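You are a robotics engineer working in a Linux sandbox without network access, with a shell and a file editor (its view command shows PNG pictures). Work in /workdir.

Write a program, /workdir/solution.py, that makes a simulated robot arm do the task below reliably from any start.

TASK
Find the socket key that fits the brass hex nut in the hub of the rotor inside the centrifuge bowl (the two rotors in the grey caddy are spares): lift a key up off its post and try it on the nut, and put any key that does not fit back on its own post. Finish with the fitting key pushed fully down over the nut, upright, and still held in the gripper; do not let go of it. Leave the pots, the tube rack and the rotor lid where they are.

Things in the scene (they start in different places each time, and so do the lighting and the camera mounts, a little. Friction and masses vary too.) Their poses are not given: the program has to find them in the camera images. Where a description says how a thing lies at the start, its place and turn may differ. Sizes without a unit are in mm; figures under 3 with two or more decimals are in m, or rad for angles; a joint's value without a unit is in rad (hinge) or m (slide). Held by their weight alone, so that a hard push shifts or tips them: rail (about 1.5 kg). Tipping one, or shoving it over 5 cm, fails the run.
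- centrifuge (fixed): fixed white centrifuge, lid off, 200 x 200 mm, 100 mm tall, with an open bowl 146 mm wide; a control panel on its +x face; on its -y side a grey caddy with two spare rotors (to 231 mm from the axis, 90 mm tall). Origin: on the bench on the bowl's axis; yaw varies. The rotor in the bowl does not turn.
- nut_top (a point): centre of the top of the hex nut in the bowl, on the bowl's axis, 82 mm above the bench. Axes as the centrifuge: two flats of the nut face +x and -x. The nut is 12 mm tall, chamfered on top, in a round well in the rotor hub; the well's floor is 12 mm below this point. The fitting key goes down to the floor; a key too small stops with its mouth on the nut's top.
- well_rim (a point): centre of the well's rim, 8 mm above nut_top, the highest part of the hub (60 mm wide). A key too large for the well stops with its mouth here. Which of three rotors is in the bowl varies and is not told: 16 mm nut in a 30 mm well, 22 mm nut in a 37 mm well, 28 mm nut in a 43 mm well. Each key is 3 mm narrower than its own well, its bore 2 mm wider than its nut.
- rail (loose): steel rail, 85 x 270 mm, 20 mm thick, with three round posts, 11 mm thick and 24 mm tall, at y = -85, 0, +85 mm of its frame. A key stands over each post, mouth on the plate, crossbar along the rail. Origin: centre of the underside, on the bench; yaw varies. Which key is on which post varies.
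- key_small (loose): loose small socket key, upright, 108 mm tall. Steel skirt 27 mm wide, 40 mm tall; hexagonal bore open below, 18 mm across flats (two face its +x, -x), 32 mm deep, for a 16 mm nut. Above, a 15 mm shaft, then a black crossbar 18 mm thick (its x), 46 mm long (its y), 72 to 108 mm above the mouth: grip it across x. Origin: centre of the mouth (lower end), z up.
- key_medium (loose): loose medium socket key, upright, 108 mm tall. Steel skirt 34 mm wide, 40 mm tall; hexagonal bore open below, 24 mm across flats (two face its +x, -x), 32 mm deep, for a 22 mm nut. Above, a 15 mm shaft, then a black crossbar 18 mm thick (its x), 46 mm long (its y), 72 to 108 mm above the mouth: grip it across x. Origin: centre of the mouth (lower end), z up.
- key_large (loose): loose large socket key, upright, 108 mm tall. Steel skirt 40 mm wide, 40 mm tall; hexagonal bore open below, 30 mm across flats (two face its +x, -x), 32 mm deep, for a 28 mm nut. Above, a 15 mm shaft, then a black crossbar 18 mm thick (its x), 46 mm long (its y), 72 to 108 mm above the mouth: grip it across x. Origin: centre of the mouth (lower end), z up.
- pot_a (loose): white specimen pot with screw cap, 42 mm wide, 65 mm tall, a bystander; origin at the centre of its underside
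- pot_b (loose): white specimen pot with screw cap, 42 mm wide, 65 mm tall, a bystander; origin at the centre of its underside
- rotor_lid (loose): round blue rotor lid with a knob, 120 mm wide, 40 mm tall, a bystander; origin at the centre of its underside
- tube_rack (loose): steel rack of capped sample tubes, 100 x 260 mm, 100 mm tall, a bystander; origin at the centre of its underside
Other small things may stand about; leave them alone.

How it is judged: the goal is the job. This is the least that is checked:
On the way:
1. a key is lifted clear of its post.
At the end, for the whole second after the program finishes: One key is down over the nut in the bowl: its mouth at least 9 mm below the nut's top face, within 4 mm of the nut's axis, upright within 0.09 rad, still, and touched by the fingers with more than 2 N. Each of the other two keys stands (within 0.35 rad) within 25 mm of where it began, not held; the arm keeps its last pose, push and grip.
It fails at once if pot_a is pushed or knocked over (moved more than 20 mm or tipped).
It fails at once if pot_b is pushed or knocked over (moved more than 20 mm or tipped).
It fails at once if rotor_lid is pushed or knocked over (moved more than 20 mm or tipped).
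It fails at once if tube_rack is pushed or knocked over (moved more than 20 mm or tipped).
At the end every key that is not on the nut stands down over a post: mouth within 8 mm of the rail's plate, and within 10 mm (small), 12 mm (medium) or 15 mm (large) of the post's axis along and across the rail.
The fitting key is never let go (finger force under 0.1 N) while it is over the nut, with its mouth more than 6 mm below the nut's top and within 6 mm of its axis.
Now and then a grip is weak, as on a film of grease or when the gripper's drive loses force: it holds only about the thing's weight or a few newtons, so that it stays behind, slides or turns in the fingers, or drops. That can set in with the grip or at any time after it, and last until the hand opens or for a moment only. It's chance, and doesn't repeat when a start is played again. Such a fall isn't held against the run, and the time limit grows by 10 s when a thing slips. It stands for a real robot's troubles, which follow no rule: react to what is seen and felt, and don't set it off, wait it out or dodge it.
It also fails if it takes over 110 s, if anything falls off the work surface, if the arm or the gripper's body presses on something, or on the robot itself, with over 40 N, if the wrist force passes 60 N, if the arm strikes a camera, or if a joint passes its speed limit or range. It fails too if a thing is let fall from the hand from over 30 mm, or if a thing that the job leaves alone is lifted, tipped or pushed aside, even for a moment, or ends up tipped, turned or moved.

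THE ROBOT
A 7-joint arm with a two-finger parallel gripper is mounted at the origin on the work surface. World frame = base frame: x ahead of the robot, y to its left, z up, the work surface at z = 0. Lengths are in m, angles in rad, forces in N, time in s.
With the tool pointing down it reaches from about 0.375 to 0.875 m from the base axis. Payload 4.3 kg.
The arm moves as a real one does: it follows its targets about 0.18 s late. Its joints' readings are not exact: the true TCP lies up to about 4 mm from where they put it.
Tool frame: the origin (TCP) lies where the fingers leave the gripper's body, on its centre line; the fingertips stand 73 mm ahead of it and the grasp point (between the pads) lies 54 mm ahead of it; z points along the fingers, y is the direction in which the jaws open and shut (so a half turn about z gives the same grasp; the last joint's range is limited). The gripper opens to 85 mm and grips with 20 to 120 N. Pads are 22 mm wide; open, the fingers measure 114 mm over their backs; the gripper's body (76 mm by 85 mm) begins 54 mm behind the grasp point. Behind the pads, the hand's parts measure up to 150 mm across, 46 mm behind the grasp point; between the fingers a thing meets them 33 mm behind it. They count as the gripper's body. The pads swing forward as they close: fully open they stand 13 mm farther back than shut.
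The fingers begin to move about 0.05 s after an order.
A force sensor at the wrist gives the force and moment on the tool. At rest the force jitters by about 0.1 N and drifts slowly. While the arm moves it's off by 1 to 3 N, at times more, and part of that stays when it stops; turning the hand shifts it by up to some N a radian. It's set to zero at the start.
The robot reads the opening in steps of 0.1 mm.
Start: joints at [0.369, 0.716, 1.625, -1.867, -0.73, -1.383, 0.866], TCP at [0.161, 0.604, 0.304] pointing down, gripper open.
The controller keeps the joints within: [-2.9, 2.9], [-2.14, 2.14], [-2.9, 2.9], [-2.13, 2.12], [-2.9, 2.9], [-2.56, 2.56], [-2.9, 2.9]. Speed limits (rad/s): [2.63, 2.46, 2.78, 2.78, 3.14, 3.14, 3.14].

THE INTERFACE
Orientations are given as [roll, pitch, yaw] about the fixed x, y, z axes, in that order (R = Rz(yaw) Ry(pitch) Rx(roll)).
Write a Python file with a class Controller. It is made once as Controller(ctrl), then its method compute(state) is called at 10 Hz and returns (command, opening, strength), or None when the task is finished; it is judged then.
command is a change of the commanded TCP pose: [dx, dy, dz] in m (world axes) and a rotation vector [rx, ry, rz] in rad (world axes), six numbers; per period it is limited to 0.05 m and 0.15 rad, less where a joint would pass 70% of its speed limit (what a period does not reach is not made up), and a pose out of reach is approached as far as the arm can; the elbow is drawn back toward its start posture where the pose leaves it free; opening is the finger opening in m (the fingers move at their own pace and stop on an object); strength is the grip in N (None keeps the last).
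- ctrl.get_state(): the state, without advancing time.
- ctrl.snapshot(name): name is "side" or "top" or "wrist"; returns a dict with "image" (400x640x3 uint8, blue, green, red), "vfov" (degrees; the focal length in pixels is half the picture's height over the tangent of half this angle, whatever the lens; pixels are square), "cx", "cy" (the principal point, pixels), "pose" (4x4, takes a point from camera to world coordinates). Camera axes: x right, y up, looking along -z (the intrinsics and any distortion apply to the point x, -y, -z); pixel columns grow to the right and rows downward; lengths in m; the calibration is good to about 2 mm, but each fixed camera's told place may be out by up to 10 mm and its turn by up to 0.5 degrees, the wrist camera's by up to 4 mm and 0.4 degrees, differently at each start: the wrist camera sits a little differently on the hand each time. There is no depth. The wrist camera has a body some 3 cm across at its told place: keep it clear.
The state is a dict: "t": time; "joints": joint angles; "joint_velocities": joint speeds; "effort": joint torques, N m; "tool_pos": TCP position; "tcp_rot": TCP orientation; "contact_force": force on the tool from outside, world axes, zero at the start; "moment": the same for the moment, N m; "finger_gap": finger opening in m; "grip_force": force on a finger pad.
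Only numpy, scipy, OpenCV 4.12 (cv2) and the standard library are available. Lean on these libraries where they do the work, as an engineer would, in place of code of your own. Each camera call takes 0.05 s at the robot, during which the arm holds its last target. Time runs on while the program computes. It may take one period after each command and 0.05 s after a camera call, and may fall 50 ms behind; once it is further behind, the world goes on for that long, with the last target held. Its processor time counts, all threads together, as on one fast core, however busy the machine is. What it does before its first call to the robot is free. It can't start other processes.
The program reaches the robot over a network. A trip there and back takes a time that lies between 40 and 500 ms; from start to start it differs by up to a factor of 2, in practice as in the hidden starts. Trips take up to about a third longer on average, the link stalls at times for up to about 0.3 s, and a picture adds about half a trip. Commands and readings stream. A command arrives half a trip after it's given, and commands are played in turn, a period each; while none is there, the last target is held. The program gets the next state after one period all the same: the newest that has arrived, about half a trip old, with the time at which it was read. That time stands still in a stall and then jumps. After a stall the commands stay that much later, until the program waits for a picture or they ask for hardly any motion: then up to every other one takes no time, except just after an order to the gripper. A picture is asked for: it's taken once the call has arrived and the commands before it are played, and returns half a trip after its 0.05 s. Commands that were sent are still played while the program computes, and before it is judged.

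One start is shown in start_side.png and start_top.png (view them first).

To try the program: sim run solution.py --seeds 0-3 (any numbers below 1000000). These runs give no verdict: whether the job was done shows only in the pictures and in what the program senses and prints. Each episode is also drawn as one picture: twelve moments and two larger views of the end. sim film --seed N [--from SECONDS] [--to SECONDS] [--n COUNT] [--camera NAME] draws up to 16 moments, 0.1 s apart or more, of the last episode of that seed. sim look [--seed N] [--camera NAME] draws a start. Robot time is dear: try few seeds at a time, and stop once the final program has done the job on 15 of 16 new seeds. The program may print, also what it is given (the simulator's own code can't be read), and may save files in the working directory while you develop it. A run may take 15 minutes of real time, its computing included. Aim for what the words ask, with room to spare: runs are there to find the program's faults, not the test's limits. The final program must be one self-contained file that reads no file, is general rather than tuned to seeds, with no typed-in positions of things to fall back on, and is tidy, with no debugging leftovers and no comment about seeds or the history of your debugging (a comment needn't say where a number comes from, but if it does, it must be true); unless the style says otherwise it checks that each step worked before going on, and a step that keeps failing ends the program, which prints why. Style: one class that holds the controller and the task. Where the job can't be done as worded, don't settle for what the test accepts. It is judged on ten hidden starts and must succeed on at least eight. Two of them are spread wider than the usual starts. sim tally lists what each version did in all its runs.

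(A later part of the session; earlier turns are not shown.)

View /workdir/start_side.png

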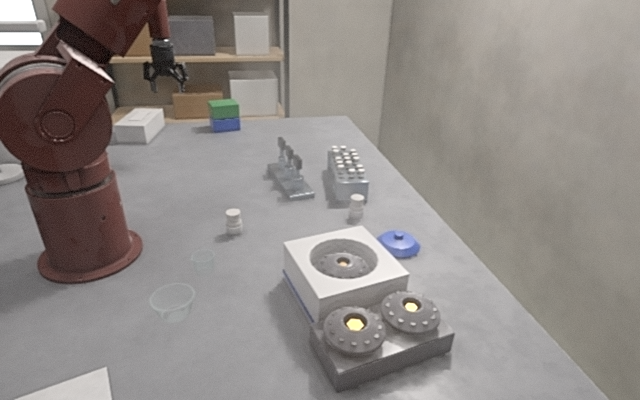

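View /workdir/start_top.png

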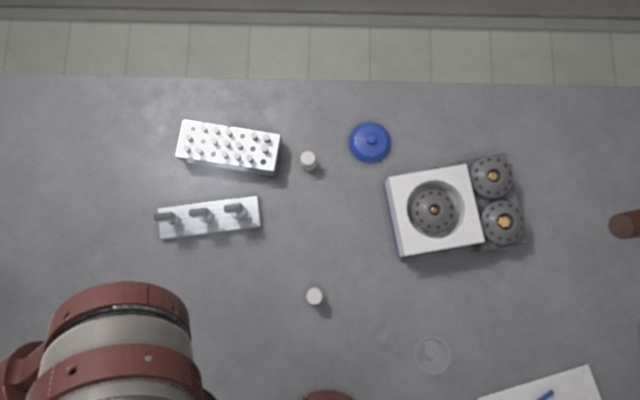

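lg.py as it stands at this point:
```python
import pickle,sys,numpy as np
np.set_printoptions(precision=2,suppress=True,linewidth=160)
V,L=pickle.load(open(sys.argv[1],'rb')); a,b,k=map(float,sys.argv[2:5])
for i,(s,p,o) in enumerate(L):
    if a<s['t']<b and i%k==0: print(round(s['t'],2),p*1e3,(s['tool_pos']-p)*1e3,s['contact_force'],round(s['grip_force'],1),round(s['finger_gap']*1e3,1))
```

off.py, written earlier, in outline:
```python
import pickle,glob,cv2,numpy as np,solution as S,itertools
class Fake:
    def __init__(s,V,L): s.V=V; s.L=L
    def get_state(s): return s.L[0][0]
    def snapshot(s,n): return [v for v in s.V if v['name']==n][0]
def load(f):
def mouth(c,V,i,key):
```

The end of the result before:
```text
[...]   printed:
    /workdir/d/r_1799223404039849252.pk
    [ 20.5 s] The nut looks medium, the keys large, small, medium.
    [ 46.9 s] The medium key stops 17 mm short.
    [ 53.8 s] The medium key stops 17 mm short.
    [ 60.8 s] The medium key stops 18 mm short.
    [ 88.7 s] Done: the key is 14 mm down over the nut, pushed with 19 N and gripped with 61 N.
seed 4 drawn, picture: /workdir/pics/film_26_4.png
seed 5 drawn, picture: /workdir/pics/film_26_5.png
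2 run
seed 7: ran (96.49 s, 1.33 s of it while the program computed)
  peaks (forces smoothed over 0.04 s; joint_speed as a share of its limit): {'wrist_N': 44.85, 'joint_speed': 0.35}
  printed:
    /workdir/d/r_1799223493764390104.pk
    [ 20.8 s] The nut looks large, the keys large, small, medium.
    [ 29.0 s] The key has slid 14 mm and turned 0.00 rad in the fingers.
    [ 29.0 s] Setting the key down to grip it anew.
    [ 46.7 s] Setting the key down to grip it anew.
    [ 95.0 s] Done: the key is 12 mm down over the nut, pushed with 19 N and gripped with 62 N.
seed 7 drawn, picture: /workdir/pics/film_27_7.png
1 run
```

```bash
cd /workdir; ls -la d | tail; cat > vw.py <<'E'
import pickle,sys,cv2,numpy as np
V,L=pickle.load(open(sys.argv[1],'rb')); T=[]
for v in V[int(sys.argv[2]):]:
    t=cv2.resize(v['image'][30:330,190:390],None,fx=1.15,fy=1.15); cv2.putText(t,'%.1f g%.0f'%(v['st']['t'],v['st']['grip_force']),(3,20),0,.7,(0,0,255),2); T.append(t)
while len(T)%8: T.append(0*T[0])
cv2.imwrite('m.png',np.vstack([np.hstack(T[i:i+8]) for i in range(0,len(T),8)]))
E
python3 vw.py d/r_1799223231771745630.pk 10; python3 lg.py d/r_1799223231771745630.pk 24 131 8; python3 lg.py d/r_1799223493764390104.pk 28 56 3
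```

View /workdir/m.png

```text
-rw-r--r-- 1 agent agent 12660132 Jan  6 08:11 r_1799222996160715063.pk
-rw-r--r-- 1 agent agent 12644202 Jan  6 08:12 r_1799223070036303680.pk
-rw-r--r-- 1 agent agent 12636532 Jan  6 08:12 r_1799223071256220527.pk
-rw-r--r-- 1 agent agent 19774469 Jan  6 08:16 r_1799223231753602011.pk
-rw-r--r-- 1 agent agent 24499269 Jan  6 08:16 r_1799223231771745630.pk
-rw-r--r-- 1 agent agent 15833201 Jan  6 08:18 r_1799223404039849252.pk
-rw-r--r-- 1 agent agent 13419472 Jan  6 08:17 r_1799223404139929226.pk
-rw-r--r-- 1 agent agent 19718410 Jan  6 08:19 r_1799223493764390104.pk
-rw-r--r-- 1 agent agent  2305571 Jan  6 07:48 s0_1799221706939211957.pk
-rw-r--r-- 1 agent agent  2305571 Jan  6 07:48 s0_1799221707658270434.pk
24.73 [541.91 119.84 214.53] [-16.67 -27.61   2.54] [-0.12 -1.56 -1.3 ] 0.0 45.1
25.52 [541.91 119.84 175.26] [ 0.   -0.01 39.2 ] [-0.5  -0.27  0.35] 0.0 45.1
26.31 [541.91 119.84 154.53] [-0.05  0.22  6.22] [-0.66 -0.59 -0.22] 0.0 45.1
27.1 [541.91 119.84 154.53] [ 0.33 -0.04  0.69] [ 1.63 -1.12 10.84] 60.3 17.4
28.36 [541.91 119.84 169.53] [  0.39   0.15 -14.25] [ 0.23 -1.95  5.27] 59.8 17.4
29.68 [541.91 119.84 203.88] [  0.45   0.4  -33.34] [-0.36 -0.31 -1.84] 58.8 17.3
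30.49 [542.17 117.98 287.03] [  0.7    1.89 -41.48] [-0.43 -0.73 -1.16] 58.8 17.3
31.29 [544.28 -15.77 287.03] [  0.35 127.89   0.76] [-0.22 -0.31 -1.79] 63.6 17.3
32.09 [ 476.72 -225.58  287.03] [ 63.79 183.86   1.27] [-0.17 -0.85 -1.73] 117.0 16.7
32.88 [ 416.13 -310.69  287.03] [50.01 68.32  1.19] [-1.56 -0.18 -3.18] 117.1 16.7
34.22 [ 416.13 -310.69  289.65] [-0.02  0.14 -2.23] [ 0.19  0.14 -1.87] 117.2 16.7
35.02 [ 474.47 -369.11  290.53] [-54.3   52.68   1.35] [-1.48  0.82 -2.4 ] 117.2 16.7
36.31 [ 474.47 -369.11  282.42] [-0.19 -0.23  8.32] [-0.11  0.15 -1.69] 117.3 16.7
37.11 [ 474.47 -369.11  278.39] [-0.36  0.09  1.26] [ 0.68 -0.17 -1.89] 117.3 16.7
37.91 [ 474.47 -369.11  255.52] [-0.43  0.17 18.46] [-0.33  0.02 -1.23] 117.3 16.7
38.69 [ 474.47 -369.11  244.72] [-0.17  0.13  8.35] [-0.18 -0.05 -1.91] 117.3 16.7
39.5 [ 474.47 -369.11  244.72] [0.9  0.15 0.54] [-0.2  -0.2  -1.66] 117.3 16.7
40.31 [ 474.47 -369.11  243.95] [0.04 0.11 1.12] [ 0.01 -0.07 -1.79] 117.3 16.7
41.11 [ 474.47 -369.11  243.07] [-0.2   0.05  1.14] [-0.08 -0.04 -1.78] 117.3 16.7
41.91 [ 474.47 -369.11  242.19] [-0.21 -0.04  1.12] [-0.09 -0.09 -1.61] 117.3 16.7
42.71 [ 474.47 -369.11  241.31] [-0.09 -0.06  1.15] [-0.11 -0.19 -1.57] 117.3 16.7
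43.51 [ 474.47 -369.11  240.43] [-0.08 -0.06  1.15] [ 0.   -0.08 -1.5 ] 117.3 16.7
44.27 [ 474.47 -369.11  239.66] [-0.07 -0.07  1.04] [-0.01  0.14 -1.66] 117.3 16.7
45.12 [ 474.47 -369.11  238.78] [-0.06 -0.07  1.  ] [-0.09  0.08 -1.57] 117.3 16.7
45.91 [ 474.47 -369.11  241.89] [-0.   -0.09 -2.78] [-0.07 -0.18  0.14] 0.0 44.9
46.69 [ 467.65 -385.51  303.22] [  4.78  17.94 -41.61] [-0.01 -0.11 -0.71] 0.0 44.9
47.49 [ 444.06 -434.24  301.88] [ 8.87 17.54  0.15] [-1.   -0.17  0.98] 0.0 44.9
48.83 [ 475.56 -369.98  294.01] [-30.25 -61.59   8.19] [-0.49 -0.36  0.08] 0.0 44.9
49.62 [ 475.56 -369.98  281.65] [ 1.09  0.77 14.01] [-0.05  0.01  0.3 ] 0.0 44.9
50.42 [ 475.56 -369.98  234.01] [-0.93 -0.74 25.78] [ 0.07 -0.09  0.12] 0.0 44.9
51.23 [ 475.56 -369.98  234.01] [-0.01 -0.29  0.86] [-0.18  0.21 -0.19] 0.0 37.9
52.49 [ 475.56 -369.98  249.01] [ -0.2   -0.48 -14.4 ] [-2.19  0.87 15.18] 62.9 17.3
53.77 [ 475.56 -369.98  262.39] [ -0.29  -0.07 -12.96] [ 0.19  0.21 -2.03] 60.7 17.3
54.57 [ 426.71 -321.13  287.72] [ 49.92 -49.53  -1.56] [-0.3  -0.06 -1.28] 60.6 17.3
55.36 [ 416.1  -310.73  287.72] [-3.9  -6.48  3.34] [-0.57 -1.08 -1.65] 60.7 17.3
56.77 [ 424.52 -281.04  254.91] [ -6.04 -22.44  24.04] [-0.17 -0.83 -1.25] 60.6 17.3
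58.06 [ 424.52 -281.04  250.86] [-0.24 -0.56  4.6 ] [ 0.1   0.16 -1.73] 60.6 17.3
58.87 [ 424.52 -281.04  231.41] [-0.07  0.18 11.83] [-0.48  0.45 -1.65] 60.6 17.3
60.17 [ 424.52 -281.04  231.41] [-0.26  0.2   0.15] [-0.24  0.19 -1.78] 60.6 17.3
60.97 [ 424.52 -281.04  231.08] [-0.26  0.21  0.46] [-0.08  0.1  -1.84] 60.6 17.3
61.77 [ 424.52 -281.04  230.2 ] [-0.22  0.06  0.79] [-0.17  0.05 -1.8 ] 60.6 17.3
62.57 [ 424.52 -281.04  229.32] [-0.05 -0.16  0.88] [-0.18  0.12 -1.6 ] 60.6 17.3
63.37 [ 424.52 -281.04  228.44] [-0.   -0.17  0.92] [-0.14  0.16 -1.79] 60.6 17.3
64.17 [ 424.52 -281.04  227.56] [ 0.36 -0.3   1.16] [-0.17  0.13 -1.66] 60.6 17.3
64.97 [ 424.52 -281.04  226.68] [ 0.12 -0.22  1.18] [-0.04  0.12 -1.71] 60.6 17.3
65.76 [ 424.52 -281.04  225.8 ] [-0.01 -0.15  1.23] [ 0.22  0.05 -1.75] 60.6 17.3
66.55 [ 424.52 -281.04  224.92] [-0.08 -0.01  1.19] [ 0.05  0.07 -1.67] 60.6 17.3
67.38 [ 424.52 -281.04  224.04] [-0.09 -0.04  1.19] [-0.07  0.15 -1.89] 60.6 17.3
68.14 [ 424.52 -281.04  223.16] [-0.51  0.21  0.94] [-0.    0.11 -1.63] 60.6 17.3
68.96 [ 424.52 -281.04  222.28] [-0.32  0.05  0.93] [ 0.21  0.09 -1.54] 60.6 17.3
69.73 [ 424.52 -281.04  221.4 ] [-0.27 -0.01  0.94] [-0.12  0.08 -1.59] 60.6 17.3
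70.58 [ 424.52 -281.04  220.52] [-0.09 -0.11  0.91] [-0.08  0.18 -1.57] 60.6 17.3
71.36 [ 424.52 -281.04  219.64] [ 0.1  -0.11  0.92] [-0.24 -0.07 -1.51] 60.6 17.3
72.16 [ 424.52 -281.04  218.76] [-0.05 -0.11  0.93] [ 0.08 -0.04 -1.11] 60.6 17.3
72.97 [ 424.52 -281.04  217.88] [ 0.05 -0.22  1.01] [ 0.01  0.16 -1.47] 60.6 17.3
73.78 [ 424.52 -281.04  217.  ] [ 0.37 -0.43  1.22] [ 0.05 -0.07 -1.66] 60.6 17.3
74.57 [ 424.52 -281.04  216.12] [ 0.1  -0.39  1.26] [-0.24  0.14 -1.42] 60.6 17.3
75.35 [ 424.52 -281.04  215.9 ] [ 0.16 -0.28  1.  ] [-0.64  2.03 21.16] 63.8 17.3
76.15 [ 424.52 -281.04  215.9 ] [ 0.15 -0.26  1.01] [-0.7   1.88 22.3 ] 63.9 17.3
77.49 [ 424.52 -281.04  287.72] [ -2.49   2.82 -58.53] [ 0.24  1.02 -3.13] 60.5 17.3
78.29 [ 486.36 -187.53  287.72] [-56.36 -85.69   0.25] [-0.49  0.59 -1.15] 60.5 17.3
79.08 [544.75  26.29 287.72] [ -35.97 -160.92    0.52] [ 0.73 -1.19 -1.69] 60.5 17.3
79.89 [542.38 120.25 287.72] [  1.93 -46.35   0.48] [-1.42 -0.03 -1.86] 60.6 17.3
81.17 [542.38 120.25 264.65] [ 1.01  0.52 24.38] [-0.06 -0.16 -1.46] 60.6 17.3
81.97 [542.38 120.25 195.44] [-0.88 -0.99 33.29] [-0.03 -0.36 -1.62] 60.6 17.3
82.8 [542.38 120.25 187.66] [-0.04 -0.19  8.82] [-0.14 -0.01 -1.67] 60.6 17.3
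83.59 [542.38 120.25 163.39] [-0.37  0.19 16.73] [-0.07 -0.03 -1.37] 60.6 17.3
84.38 [542.38 120.25 160.44] [-0.42  0.22  0.85] [-0.28 -0.08 -1.69] 60.6 17.3
85.2 [542.38 120.25 160.22] [-0.4   0.23  0.49] [ 0.11 -0.19 -1.72] 60.6 17.3
86.0 [542.38 120.25 159.34] [-0.31  0.    0.88] [ 0.   -0.2  -1.77] 60.6 17.3
86.79 [542.38 120.25 158.46] [0.04 0.1  1.09] [-0.24 -0.4  -1.75] 60.6 17.3
87.6 [542.38 120.25 157.58] [-0.48 -0.2   0.84] [-0.16 -0.38 -1.69] 60.6 17.3
88.4 [542.38 120.25 156.7 ] [-0.33 -0.09  0.81] [ 0.08 -0.34 -1.75] 60.6 17.3
89.2 [542.38 120.25 155.82] [-0.15  0.06  0.85] [-0.15 -0.04 -1.67] 60.6 17.3
89.99 [542.38 120.25 154.94] [ 0.07 -0.13  0.88] [-0.22 -0.29 -1.54] 60.6 17.3
90.79 [542.38 120.25 154.39] [0.25 0.05 0.78] [-1.77 -0.03  6.16] 61.6 17.3
91.56 [542.38 120.25 207.15] [  0.31  -0.02 -52.48] [ 0.05 -0.08  0.09] 0.0 44.9
92.39 [501.52  61.09 220.4 ] [42.02 57.29 -0.57] [0.31 0.28 0.31] 0.0 44.9
93.68 [508.44  74.74 220.56] [ -6.47 -13.54   0.5 ] [-0.   -0.12  0.07] 0.0 44.9
94.47 [535.5  138.28 221.24] [ -9.72 -26.11  -0.26] [0.54 0.3  0.66] 0.0 44.9
95.83 [572.98 193.47 216.5 ] [-36.97 -55.35   5.35] [-0.57 -0.55  0.09] 0.0 44.9
96.63 [575.64 197.73 216.16] [1.61 3.44 2.21] [0.2  0.38 0.1 ] 0.0 44.9
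97.44 [575.64 197.73 176.89] [ 0.49  0.09 38.62] [0.13 0.   0.45] 0.0 44.9
98.22 [575.64 197.73 156.16] [ 0.13 -1.09  4.79] [ 0.25 -0.09 -0.18] 0.0 44.9
99.03 [575.64 197.73 156.16] [0.95 1.46 0.62] [-1.9   0.53  8.06] 58.6 17.4
100.31 [575.64 197.73 171.16] [-1.23  0.1  -9.  ] [-0.29 -0.48 -3.62] 58.4 17.4
101.58 [575.64 197.73 221.08] [  0.43   0.18 -49.18] [-0.18 -0.3  -3.39] 58.4 17.4
102.38 [576.77 190.83 287.57] [  0.03   6.72 -26.69] [ 0.33 -0.66 -3.17] 58.4 17.4
103.19 [581.94  42.4  287.57] [ -1.37 119.4   -0.05] [-1.49  0.6  -2.17] 58.5 17.4
103.98 [ 515.63 -179.19  287.57] [ 55.8  150.4   -0.63] [ 0.68 -1.86 -3.49] 58.5 17.4
104.72 [ 425.9  -300.79  287.57] [66.09 81.71 -0.3 ] [ 0.16 -0.48 -2.87] 58.5 17.4
105.59 [ 416.38 -310.22  287.57] [1.36 1.21 0.24] [-0.53  0.18 -2.61] 58.4 17.4
106.94 [ 423.63 -281.75  254.76] [ -7.21 -26.84  28.21] [ 0.22 -0.14 -2.83] 117.0 16.7
108.22 [ 423.63 -281.75  252.94] [0.18 0.08 2.17] [-0.28  0.16 -2.8 ] 117.0 16.7
109.03 [ 423.63 -281.75  235.76] [ 0.09  0.53 11.68] [ 0.44 -0.16 -2.77] 117.0 16.7
110.33 [ 423.63 -281.75  235.76] [0.54 0.02 0.59] [-0.1   0.08 -2.83] 117.0 16.7
111.12 [ 423.63 -281.75  235.43] [0.01 0.35 0.38] [-0.05  0.13 -3.03] 117.0 16.7
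111.9 [ 423.63 -281.75  234.55] [-0.01  0.11  0.76] [ 0.1   0.09 -2.88] 117.0 16.7
112.73 [ 423.63 -281.75  233.67] [ 0.14 -0.02  0.81] [-0.01 -0.05 -2.97] 117.0 16.7
113.5 [ 423.63 -281.75  232.79] [-0.06  0.    0.85] [-0.25  0.21 -3.18] 117.0 16.7
114.33 [ 423.63 -281.75  231.91] [-0.09 -0.07  0.82] [ 0.03  0.21 -2.9 ] 117.0 16.7
115.12 [ 423.63 -281.75  231.03] [ 0.05 -0.08  0.85] [ 0.09  0.2  -2.94] 117.0 16.7
115.91 [ 423.63 -281.75  230.26] [ 0.6  -0.37  1.05] [-0.24  0.13 -2.49] 117.0 16.7
116.72 [ 423.63 -281.75  229.38] [ 0.35 -0.28  1.16] [ 0.07  0.99 -2.59] 117.2 16.7
117.53 [ 423.63 -281.74  228.5 ] [ 0.11 -0.3   1.23] [ 0.5   2.01 -2.58] 117.2 16.7
118.31 [ 423.63 -281.71  227.62] [-0.05 -0.18  1.22] [ 0.28  1.73 -2.34] 117.2 16.7
119.12 [ 423.63 -281.71  226.74] [-0.1  -0.03  1.23] [ 0.31  1.26 -2.62] 117.2 16.7
119.92 [ 423.63 -281.71  225.86] [-0.65  0.46  0.91] [-0.03  0.17 -2.97] 117.2 16.7
120.72 [ 423.63 -281.71  224.98] [-0.4   0.28  0.84] [ 0.04  0.17 -2.9 ] 117.2 16.7
121.53 [ 423.63 -281.7   224.1 ] [-0.24 -0.14  0.83] [ 0.1   2.01 -2.6 ] 117.2 16.7
122.33 [ 423.63 -281.64  223.22] [-0.13 -0.24  0.8 ] [ 0.5   2.34 -2.5 ] 117.2 16.7
123.12 [ 423.63 -281.6   222.34] [-0.08 -0.18  0.83] [ 0.34  1.72 -2.39] 117.2 16.7
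123.93 [ 423.63 -281.54  221.46] [ 0.47 -0.46  1.12] [-0.53  2.93 -0.59] 117.7 16.7
124.72 [ 423.63 -281.46  221.02] [ 0.24 -0.4   0.73] [-1.25  5.22  2.15] 118.1 16.7
125.52 [ 423.63 -281.46  221.02] [ 0.25 -0.33  0.59] [-1.37  5.42  2.98] 118.2 16.7
126.83 [ 423.63 -281.46  281.66] [  0.3    0.13 -59.55] [ 0.83  0.32 -4.21] 117.4 16.7
127.62 [ 458.44 -242.42  292.07] [-34.24 -39.08  -0.56] [ 0.2   0.04 -2.97] 117.4 16.7
128.43 [551.45 -70.98 292.07] [ -66.06 -134.03    0.4 ] [ 0.63  0.72 -3.25] 117.4 16.7
129.22 [580.35 136.14 292.07] [ -21.2  -180.09    0.29] [ 0.41 -0.15 -4.43] 117.4 16.7
28.03 [503.96 235.7  173.34] [0.4  0.42 1.1 ] [ 0.15 -0.73 -2.06] 117.2 15.8
28.34 [503.96 235.7  173.34] [0.38 0.47 0.97] [-0.03 -0.9  15.43] 119.4 16.0
29.01 [503.96 235.7  173.34] [0.33 0.47 0.96] [-0.14 -0.82 15.45] 119.4 16.0
29.31 [503.96 235.7  173.34] [0.4  0.45 0.98] [ 0.02 -0.75 15.41] 119.4 16.0
29.61 [503.96 235.7  173.34] [0.36 0.41 0.96] [-0.19 -0.56 15.55] 119.4 16.0
29.9 [503.96 235.7  173.01] [0.36 0.44 1.28] [-0.09 -0.67 15.39] 119.4 16.0
30.2 [503.96 235.7  172.68] [0.37 0.44 1.62] [-0.21 -0.72 15.41] 119.4 16.0
30.51 [503.96 235.7  172.35] [0.37 0.44 1.94] [-0.03 -0.78 15.49] 119.4 16.0
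30.81 [503.96 235.7  172.24] [0.36 0.5  2.01] [-0.01 -0.7  27.63] 121.1 16.0
31.1 [503.96 235.7  172.24] [0.38 0.48 2.03] [ 0.04 -0.77 27.55] 121.1 16.0
31.4 [503.96 235.7  172.24] [0.38 0.47 2.04] [ 0.01 -0.8  27.73] 121.1 16.0
31.68 [503.96 235.7  172.24] [0.38 0.43 2.04] [ 0.03 -0.78 27.51] 121.1 16.0
32.01 [503.96 235.7  175.45] [-0.03  0.42 -2.18] [-0.13 -0.55 -0.  ] 0.0 44.9
32.3 [503.96 235.7  211.97] [  0.26   0.94 -38.78] [ 0.09 -0.24 -0.02] 0.0 44.9
32.61 [503.96 235.7  237.24] [ -3.95  -2.95 -53.18] [-1.62 -1.3  -1.51] 0.0 44.9
32.91 [481.95 205.82 230.61] [23.32 30.31 -2.15] [-0.01 -0.29  0.51] 0.0 44.9
33.21 [460.28 178.4  223.99] [40.37 50.77 12.69] [ 0.39 -0.55  0.07] 0.0 44.9
33.49 [460.28 178.4  223.99] [10.22 15.28  3.64] [ 0.59 -1.42  0.07] 0.0 44.9
33.8 [460.28 178.4  223.99] [ 1.56 -0.24  1.33] [-0.33 -0.3   0.74] 0.0 44.9
34.48 [481.95 205.79 221.07] [-22.1  -27.     3.11] [ 0.2  -0.48  0.12] 0.0 44.9
34.77 [503.95 235.64 218.15] [-42.28 -52.94   5.13] [-0.33 -0.46  0.53] 0.0 44.9
35.07 [503.95 235.64 218.15] [-10.93 -14.72   1.24] [ 0.64  0.29 -0.08] 0.0 44.9
35.37 [503.95 235.64 218.15] [-2.2   0.39 -0.68] [ 0.52 -0.76 -0.14] 0.0 44.9
35.67 [503.95 235.64 216.68] [-0.52  0.66  1.8 ] [-0.09 -0.19 -0.19] 0.0 44.9
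35.97 [503.95 235.64 197.42] [ 1.24  0.72 22.19] [-0.22 -0.42 -0.47] 0.0 44.9
36.27 [503.95 235.64 170.52] [ 0.29 -0.63 43.8 ] [-0.56 -0.83  1.32] 0.0 44.9
36.58 [503.95 235.64 158.15] [-0.06 -1.63 27.94] [-0.81 -1.04 -0.03] 0.0 44.9
36.87 [503.95 235.64 158.15] [-0.88  0.06  6.12] [-0.66 -0.4  -0.06] 0.0 44.9
37.17 [503.95 235.64 158.15] [-0.29  0.05  1.03] [ 0.2  -0.66  0.1 ] 0.0 44.9
37.48 [503.95 235.64 158.15] [-0.08 -0.25  0.95] [ 0.18 -0.54 -0.39] 0.0 26.8
37.77 [503.95 235.64 159.58] [-0.01 -0.41 -0.47] [-1.16 -0.22 15.62] 58.7 17.4
38.43 [503.95 235.64 171.72] [ -0.03  -0.4  -12.62] [-1.11  0.03 15.53] 58.7 17.4
38.75 [503.95 235.64 173.15] [ -2.16  -0.64 -11.15] [ 0.86 -0.8  -2.39] 58.4 17.4
39.02 [503.95 235.64 173.15] [-1.39  0.06 -0.22] [ 0.57 -0.48 -1.84] 58.4 17.4
39.71 [503.95 235.64 182.19] [-0.56 -0.06 -8.34] [-0.21 -0.64 -2.02] 58.4 17.4
39.99 [503.95 235.64 221.99] [ -0.63  -0.21 -47.84] [ 0.21 -0.78 -2.21] 58.4 17.4
40.31 [503.95 235.64 267.39] [ -0.96  -0.15 -69.45] [-0.38 -1.18 -2.83] 58.4 17.4
40.59 [503.95 235.64 287.04] [  0.51   0.01 -44.01] [-0.32 -0.72 -3.06] 58.4 17.4
40.91 [510.48 222.3  287.04] [-5.98 13.59 -6.09] [ 0.53 -0.87 -3.15] 58.4 17.4
41.2 [527.27 182.94 287.04] [-21.24  50.77   0.39] [ 0.06 -0.13 -2.04] 58.4 17.4
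41.51 [547.07 120.26 287.04] [-29.45  86.63   0.6 ] [-0.6   0.66 -3.41] 58.4 17.4
41.8 [561.17  40.56 287.04] [-25.08 117.79   1.9 ] [ 1.17 -0.51 -3.28] 58.4 17.4
42.1 [563.44 -45.93 287.04] [ -9.58 133.79   2.26] [ 0.42  2.02 -1.02] 58.4 17.4
42.4 [ 553.45 -127.01  287.04] [  8.75 131.15   1.38] [-0.05  1.49 -1.27] 58.4 17.4
42.71 [ 536.67 -191.75  287.04] [ 20.99 108.37   0.66] [ 0.89  1.1  -2.12] 58.4 17.4
43.01 [ 521.62 -232.88  287.04] [21.7  74.91  0.35] [ 0.56  0.07 -2.87] 58.4 17.4
43.29 [ 515.66 -246.91  287.04] [11.96 36.36  0.67] [ 0.03 -1.36 -2.7 ] 58.4 17.4
43.61 [ 515.66 -246.91  287.04] [1.7  5.16 1.01] [-0.11 -0.54 -2.56] 58.4 17.4
43.88 [ 515.66 -246.91  287.04] [0.98 1.4  0.92] [-0.27  0.11 -2.48] 58.4 17.4
44.75 [ 515.66 -246.91  287.04] [-0.44 -0.25  0.42] [-0.02  0.14 -2.1 ] 58.4 17.4
45.05 [ 538.36 -227.23  287.04] [-22.95 -19.53   0.45] [-0.38  0.15 -2.21] 58.4 17.4
45.33 [ 582.27 -183.35  287.04] [-65.5  -61.43  -0.68] [-0.89 -0.34 -2.15] 58.4 17.4
45.65 [ 603.31 -159.14  287.04] [-48.51 -51.63  -0.81] [ 0.74 -2.83 -2.2 ] 58.4 17.4
45.94 [ 603.31 -159.14  287.04] [-11.47 -11.14  -1.64] [ 0.91  0.86 -1.57] 58.4 17.4
46.23 [ 603.31 -159.14  287.04] [0.15 1.93 0.63] [ 0.    0.19 -2.15] 58.4 17.4
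46.91 [ 603.31 -159.14  277.14] [-0.52 -0.63 10.11] [-0.37  0.25 -2.49] 58.4 17.4
47.22 [ 603.31 -159.14  277.14] [-0.11  0.24  7.09] [-0.36  0.24 -1.83] 58.4 17.4
47.52 [ 603.31 -159.14  275.81] [-0.35  0.05  1.06] [ 0.26 -0.03 -2.35] 58.4 17.4
47.82 [ 603.31 -159.14  269.37] [-0.2  -0.11  8.45] [-0.21 -0.02 -2.2 ] 58.4 17.4
48.11 [ 603.31 -159.14  259.64] [-0.33 -0.15 14.51] [ 0.01  0.25 -2.18] 58.4 17.4
48.39 [ 603.31 -159.14  249.92] [-1.13 -0.54 16.8 ] [-0.85  0.28 -2.08] 58.4 17.4
48.7 [ 603.31 -159.14  243.48] [-0.89 -0.38 13.03] [ 0.48  0.85 -2.56] 58.4 17.4
48.99 [ 603.31 -159.14  242.14] [-0.58 -0.17  5.83] [-0.05 -0.46 -2.09] 58.4 17.4
49.3 [ 603.31 -159.14  242.14] [-0.4  -0.16  1.06] [-0.06  0.16 -2.27] 58.4 17.4
49.62 [ 603.31 -159.14  242.14] [0.78 0.55 0.64] [-0.41  0.33 -2.28] 58.4 17.4
49.91 [ 603.31 -159.14  242.14] [-0.08  0.08  0.4 ] [-0.03  0.18 -2.11] 58.4 17.4
50.21 [ 603.31 -159.14  241.92] [-0.3  -0.04  0.66] [ 0.11  0.07 -2.09] 58.4 17.4
50.52 [ 603.31 -159.14  241.59] [-0.39 -0.13  0.91] [-0.04  0.18 -2.26] 58.4 17.4
50.8 [ 603.31 -159.14  241.26] [-0.4  -0.11  0.92] [-0.28  0.03 -2.29] 58.4 17.4
51.11 [ 603.31 -159.14  240.93] [-0.29 -0.13  0.95] [-0.06  0.13 -2.2 ] 58.4 17.4
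51.39 [ 603.31 -159.14  240.6 ] [-0.26 -0.09  0.96] [-0.1   0.08 -2.19] 58.4 17.4
51.71 [ 603.31 -159.14  240.27] [-0.21 -0.13  0.93] [-0.18  0.22 -2.08] 58.4 17.4
52.02 [ 603.31 -159.14  239.94] [-0.16 -0.1   0.96] [-0.25  0.32 -2.04] 58.4 17.4
52.32 [ 603.31 -159.14  239.61] [-0.15 -0.17  0.94] [-0.3   0.01 -2.21] 58.4 17.4
52.62 [ 603.31 -159.14  239.28] [-0.13 -0.14  0.93] [-0.21  0.03 -2.03] 58.4 17.4
52.91 [ 603.31 -159.14  238.95] [-0.11 -0.13  0.95] [-0.06  0.12 -2.4 ] 58.4 17.4
53.22 [ 603.31 -159.14  238.62] [-0.12 -0.1   0.89] [-0.18  0.22 -2.53] 58.4 17.4
53.5 [ 603.31 -159.14  238.29] [-0.08 -0.14  0.95] [-0.2   0.29 -2.22] 58.4 17.4
53.82 [ 603.31 -159.14  237.96] [-0.08 -0.04  0.93] [-0.14 -0.   -2.22] 58.4 17.4
54.12 [ 603.31 -159.14  237.74] [-0.07 -0.15  0.86] [-1.01 -0.17  1.79] 58.9 17.4
54.41 [ 603.31 -159.14  237.74] [ 0.08 -0.15  0.8 ] [-2.55 -0.03  9.81] 60.1 17.4
54.72 [ 603.31 -159.14  237.74] [ 0.12 -0.11  0.8 ] [-2.98 -0.2  11.3 ] 60.3 17.4
54.99 [ 603.31 -159.14  237.74] [ 0.14 -0.11  0.82] [-2.87 -0.14 11.31] 60.3 17.4
55.3 [ 603.31 -159.14  237.74] [ 0.06 -0.1   0.57] [-0.07 -0.12  0.26] 0.0 30.7
55.62 [ 603.31 -159.14  263.01] [ -0.04  -0.1  -24.86] [-0.13  0.27 -0.18] 0.0 44.9
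55.9 [ 603.31 -159.14  299.53] [ -1.07  -0.51 -59.45] [ 0.5  -0.18  0.37] 0.0 44.9
```

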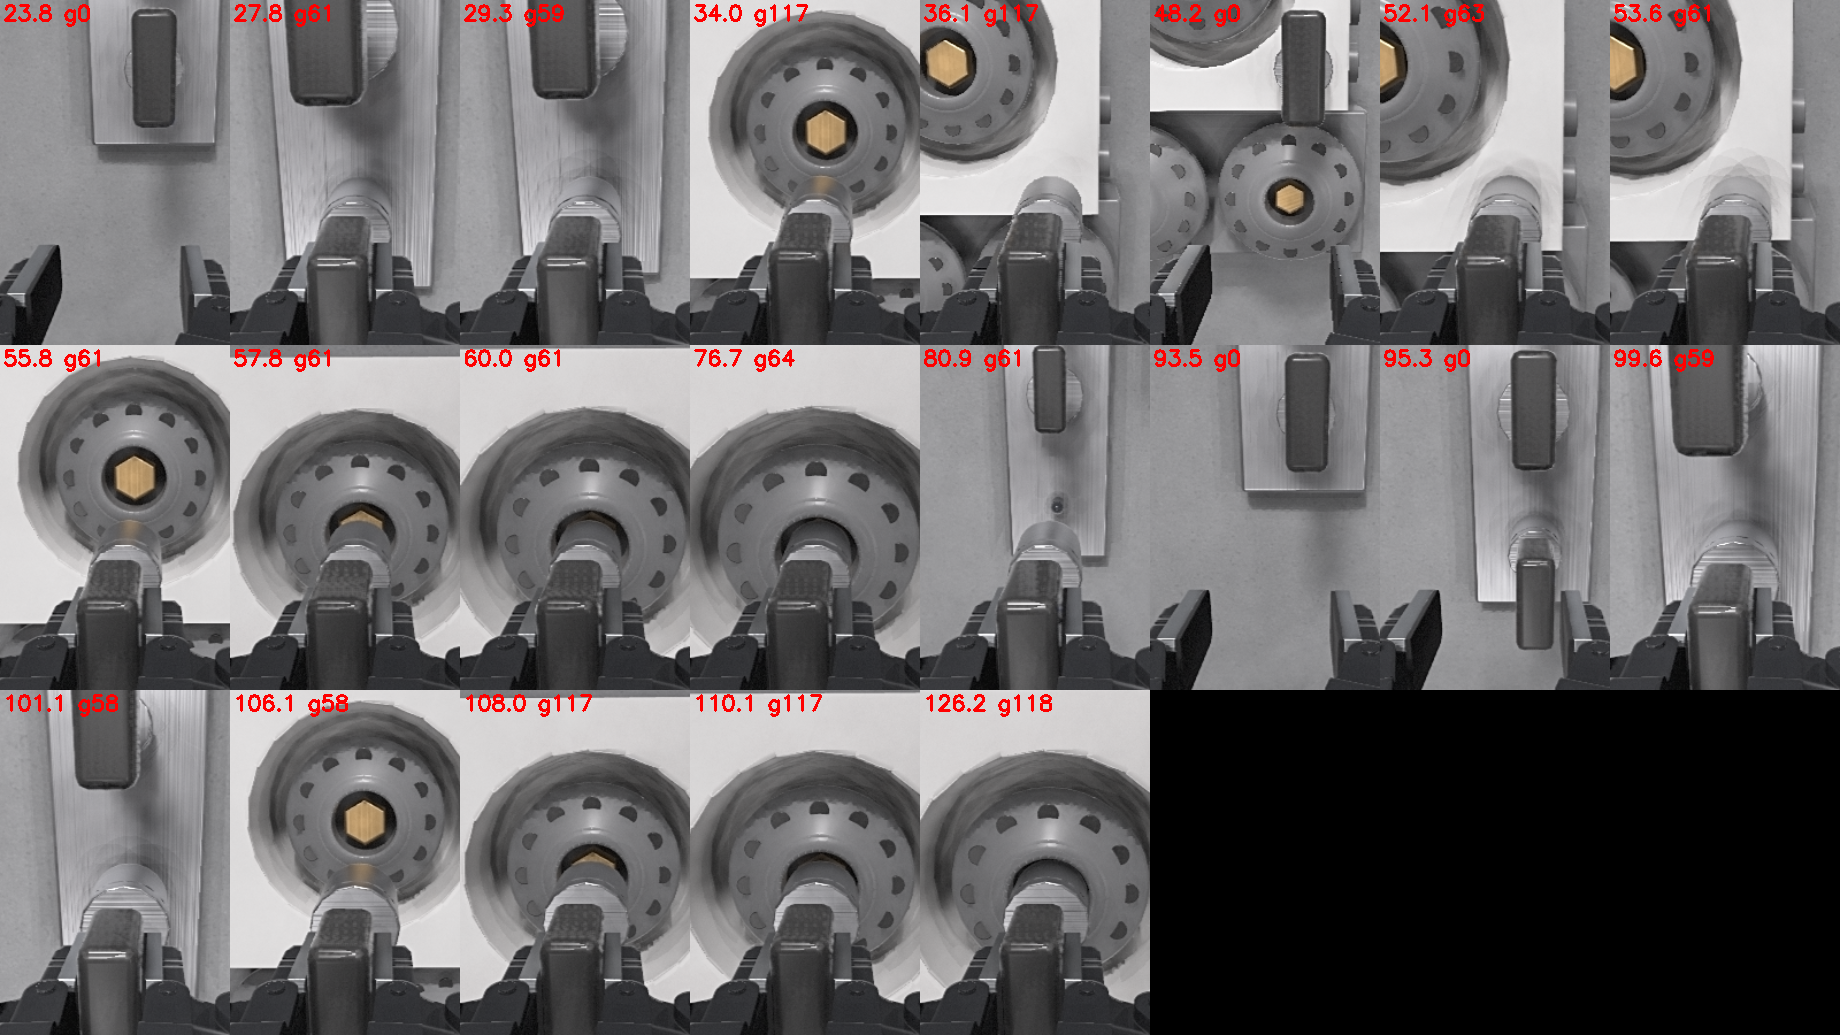

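```bash
cd /workdir; python3 lg.py d/r_1799223231771745630.pk 30.6 31.8 1;python3 lg.py d/r_1799223231771745630.pk 105.7 107 1; python3 lg.py d/r_1799223231771745630.pk 98 99.3 1; cat > off4.py <<'E'
from off import *
for f in sorted(glob.glob('d2/r_*'))+sorted(glob.glob('d/r_*')):
    c,V,L,h,r=load(f); keys=[c.fit_key(v,below(c,v)) for v in V[4:7]]
    sc=np.array([c.skirt_scores(V[4:10],keys,k) for k in keys]); P=sorted([(sc[range(3),p].sum(),p) for p in itertools.permutations(range(3))])
    n=c.fit_nut(V[2:4],c.fit_nut(V[2:3],h)[0])
    for i in range(10,len(V)-3):
      if V[i]['st']['grip_force']<1 and V[i+1]['st']['grip_force']>1:
        key=c.fit_key(V[i],below(c,V[i])+[0,0,.08*(V[i]['pose'][2,3]>.34),0]); st=V[i+1]['st']; top=S.Rotation.from_euler('xyz',st['tcp_rot']).inv().apply(key[:3]-st['tool_pos'])
        top[1]=np.median([c.centre_line(v) for v in V[4:10]]); c.mouth=top+[0,0,.108]
        views=[c.in_tool(v) for v in V[i+1:i+4]]; bar = [(c.mouth - .09 * S.UP, np.pi / 2)]; sg=[]
        for ce in (c.mouth, c.mouth - .04 * S.UP):
            fh = c.clear_of_bars(views[0], bar, c.project(views[0], ce + [0.0025, 0.0, 0.0])[1]); sg += [(v, fh, ce) for v in views]
        o=[]
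        for R in S.SKIRT_RADII:
            s,sh=c.ring_match(sg,R-.0007,.0032); s=s-((sh/[.007,.015])**2).sum(-1); o+=[s.max(),*sh.reshape(-1,2)[s.argmax()]*1e3]
        z=min(l[0]['tool_pos'][2] for l in L[-30:]); d=(n[0][2]-(z-c.mouth[2]))*1e3; ek=(key[2]-.128)*1e3; en=n[0][2]*1e3-82
        print(f[-8:-3],P[-1][1],round(P[-1][0]-P[-2][0],2),n[1],np.array(o),'depth %.1f  ek %.1f en %.1f  read %.1f'%(d,ek,en,d+ek-en))
E
python3 off4.py
```

```text
30.63 [544.   103.21 287.03] [ -0.94  16.72 -20.88] [-1.02 -0.63 -1.4 ] 58.8 17.3
30.63 [545.26  90.53 287.03] [ -2.2   29.4  -20.88] [-1.02 -0.63 -1.4 ] 58.8 17.3
30.89 [546.43  74.57 287.03] [-3.81 45.37 -1.78] [-0.37 -0.42 -1.12] 12.8 17.9
31.0 [547.21  55.59 287.03] [-4.72 63.63 -0.62] [-0.11 -0.38 -1.59] 63.6 17.3
31.09 [547.3   33.94 287.03] [-4.66 84.44 -0.37] [-0.31 -0.3  -1.74] 63.6 17.3
31.18 [546.42  10.   287.03] [ -3.42 106.98  -0.19] [-0.5  -0.3  -2.01] 63.6 17.3
31.29 [544.28 -15.77 287.03] [  0.35 127.89   0.76] [-0.22 -0.31 -1.79] 63.6 17.3
31.4 [540.71 -42.87 287.03] [  5.68 145.29   1.7 ] [-0.19  0.16 -1.21] 116.9 16.7
31.48 [535.56 -70.76 287.03] [ 10.93 162.96   1.45] [-0.49  0.86 -1.92] 116.9 16.7
31.57 [528.82 -98.89 287.03] [ 17.54 174.24   0.81] [-0.5  -1.51 -2.63] 116.9 16.7
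31.69 [ 520.54 -126.73  287.03] [ 26.08 179.67   0.77] [-0.38 -0.41 -1.82] 117.0 16.7
106.25 [ 416.78 -308.81  285.94] [-0.09 -1.32  2.02] [ 0.04  0.43 -3.12] 58.4 17.4
106.44 [ 417.87 -304.85  281.39] [-1.22 -5.36  6.62] [ 0.02  0.11 -2.43] 24.8 17.7
106.53 [ 419.4  -299.13  274.81] [ -2.72 -11.08  13.21] [-0.05  0.09 -2.85] 62.9 17.3
106.63 [ 421.01 -292.79  267.51] [ -4.35 -17.43  20.51] [-0.05  0.16 -2.99] 62.9 17.3
106.75 [ 422.39 -287.09  260.93] [ -6.1  -23.71  26.89] [ 0.08  0.11 -2.23] 116.9 16.7
106.85 [ 423.31 -283.15  256.38] [ -7.37 -27.96  30.04] [ 0.34 -0.37 -2.83] 117.0 16.7
106.94 [ 423.63 -281.75  254.76] [ -7.21 -26.84  28.21] [ 0.22 -0.14 -2.83] 117.0 16.7
98.02 [575.64 197.73 156.16] [ 0.66 -1.3  18.14] [-0.09 -0.4   0.05] 0.0 44.9
98.14 [575.64 197.73 156.16] [ 0.37 -1.77  8.72] [-0.23 -0.72 -0.02] 0.0 44.9
98.22 [575.64 197.73 156.16] [ 0.13 -1.09  4.79] [ 0.25 -0.09 -0.18] 0.0 44.9
98.33 [575.64 197.73 156.16] [-0.04 -0.14  1.57] [ 0.19  0.47 -0.17] 0.0 44.9
98.42 [575.64 197.73 156.16] [ 0.04 -0.29  0.78] [ 0.15 -0.32 -0.08] 0.0 44.9
98.53 [575.64 197.73 156.16] [ 0.23 -0.46  0.66] [-0.27 -0.1   0.34] 0.0 44.9
98.63 [575.64 197.73 156.16] [0.09 0.74 0.74] [-0.63  0.01  0.06] 0.0 44.9
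98.73 [575.64 197.73 156.16] [-0.01  2.06  0.79] [-0.25  0.08  0.  ] 0.0 36.7
98.83 [575.64 197.73 156.16] [0.24 2.08 0.64] [-0.43 -0.16  0.25] 0.0 23.0
98.93 [575.64 197.73 156.16] [0.74 1.57 0.6 ] [-2.3   0.69  8.63] 58.1 17.4
99.03 [575.64 197.73 156.16] [0.95 1.46 0.62] [-1.9   0.53  8.06] 58.6 17.4
99.13 [575.64 197.73 157.6 ] [ 1.03  1.52 -0.82] [-2.18 -1.09  8.47] 58.9 17.4
73455 (1, 2, 0) 0.5 0 [ 0.58  0.4  -0.8   0.17 -1.2   2.    0.02 -0.4  -1.2 ] depth 14.0  ek -5.1 en -3.4  read 12.3
16895 (1, 2, 0) 0.26 2 [ 0.05 -1.6  -2.4   0.31  0.8   2.4   0.49  0.4  -0.8 ] depth 12.7  ek -2.7 en -1.8  read 11.9
13225 (2, 1, 0) 0.39 2 [ 0.08 -2.   -3.2   0.46  2.    2.    0.63  0.   -0.8 ] depth 12.4  ek 1.3 en 0.9  read 12.7
08255 (2, 0, 1) 0.37 1 [ 0.39  2.    1.6   0.51 -0.4  -1.2   0.21 -0.4   2.  ] depth 13.1  ek -4.7 en -3.5  read 11.9
32956 (2, 0, 1) 0.55 2 [ 0.18 -0.8  -3.2   0.34  2.    2.    0.61  0.8  -1.2 ] depth 10.9  ek 2.8 en 1.7  read 12.0
68367 (1, 2, 0) 0.53 0 [ 0.5   0.4  -0.8   0.12 -1.2   2.    0.01 -0.4  -0.4 ] depth 13.5  ek -5.0 en -3.5  read 12.1
35016 (2, 0, 1) 0.54 0 [ 0.41  0.8   0.    0.16 -0.4   1.2   0.03  0.   -0.4 ] depth 12.2  ek 1.8 en -0.5  read 14.5
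14893 (2, 0, 1) 0.41 2 [ 0.14 -1.6  -1.6   0.33  2.8   1.6   0.52  0.4  -0.4 ] depth 11.1  ek 0.3 en -0.9  read 12.3
15063 (1, 2, 0) 0.48 0 [ 0.27 -2.   -0.4   0.04 -0.4   0.8  -0.01  0.    1.2 ] depth 12.8  ek -0.9 en -0.3  read 12.2
03680 (0, 1, 2) 0.15 2 [ 0.13 -0.8  -2.    0.34  2.4   2.4   0.54  0.8  -0.4 ] depth 13.8  ek -0.4 en 1.6  read 11.8
20527 (0, 1, 2) 0.47 0 [ 0.53  0.4  -0.4   0.08 -0.8   2.4  -0.03  0.    0.4 ] depth 12.2  ek 1.3 en 0.7  read 12.8
02011 (1, 2, 0) 0.4 0 [ 0.42  2.8   1.2   0.54  0.   -1.2   0.2  -0.8  -1.2 ] depth 11.8  ek -1.7 en -0.5  read 10.6
02011 (1, 2, 0) 0.4 0 [ 0.48  0.   -0.8   0.11 -0.8   0.4  -0.02 -0.8  -1.2 ] depth 11.6  ek -1.2 en -0.5  read 10.9
45630 (1, 2, 0) 0.24 2 [ 0.28  2.8   2.    0.46  0.    0.    0.22 -0.8  -2.4 ] depth -2.7  ek -3.5 en -1.8  read -4.3
45630 (1, 2, 0) 0.24 2 [ 0.43  2.4   2.    0.56  0.   -0.8   0.25 -0.8  -3.2 ] depth -2.7  ek 76.0 en -1.8  read 75.1
45630 (1, 2, 0) 0.24 2 [ 0.06 -2.   -1.6   0.25  1.6   2.8   0.48  0.4  -0.4 ] depth -2.8  ek -1.8 en -1.8  read -2.8
49252 (2, 0, 1) 0.37 1 [ 0.39  2.4   1.2   0.48 -0.4  -1.2   0.19 -1.2  -1.2 ] depth 13.2  ek -4.8 en -3.5  read 11.9
29226 (1, 2, 0) 0.59 0 [ 0.51  0.4  -0.8   0.12 -1.2   1.6   0.02 -0.4  -0.4 ] depth 13.8  ek -5.0 en -3.4  read 12.1
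90104 (2, 0, 1) 0.41 2 [ 0.09 -0.4   0.4   0.18  1.2   1.6   0.31  0.8  -0.4 ] depth 12.2  ek 0.3 en -0.9  read 13.4
90104 (2, 0, 1) 0.41 2 [ 0.13 -1.6  -3.2   0.31  2.8   1.6   0.51  0.4   0.  ] depth 12.1  ek 0.2 en -0.9  read 13.2
90104 (2, 0, 1) 0.41 2 [ 0.15 -1.2  -2.    0.35  2.    2.4   0.57  0.8  -0.4 ] depth 11.5  ek 79.4 en -0.9  read 91.9
```

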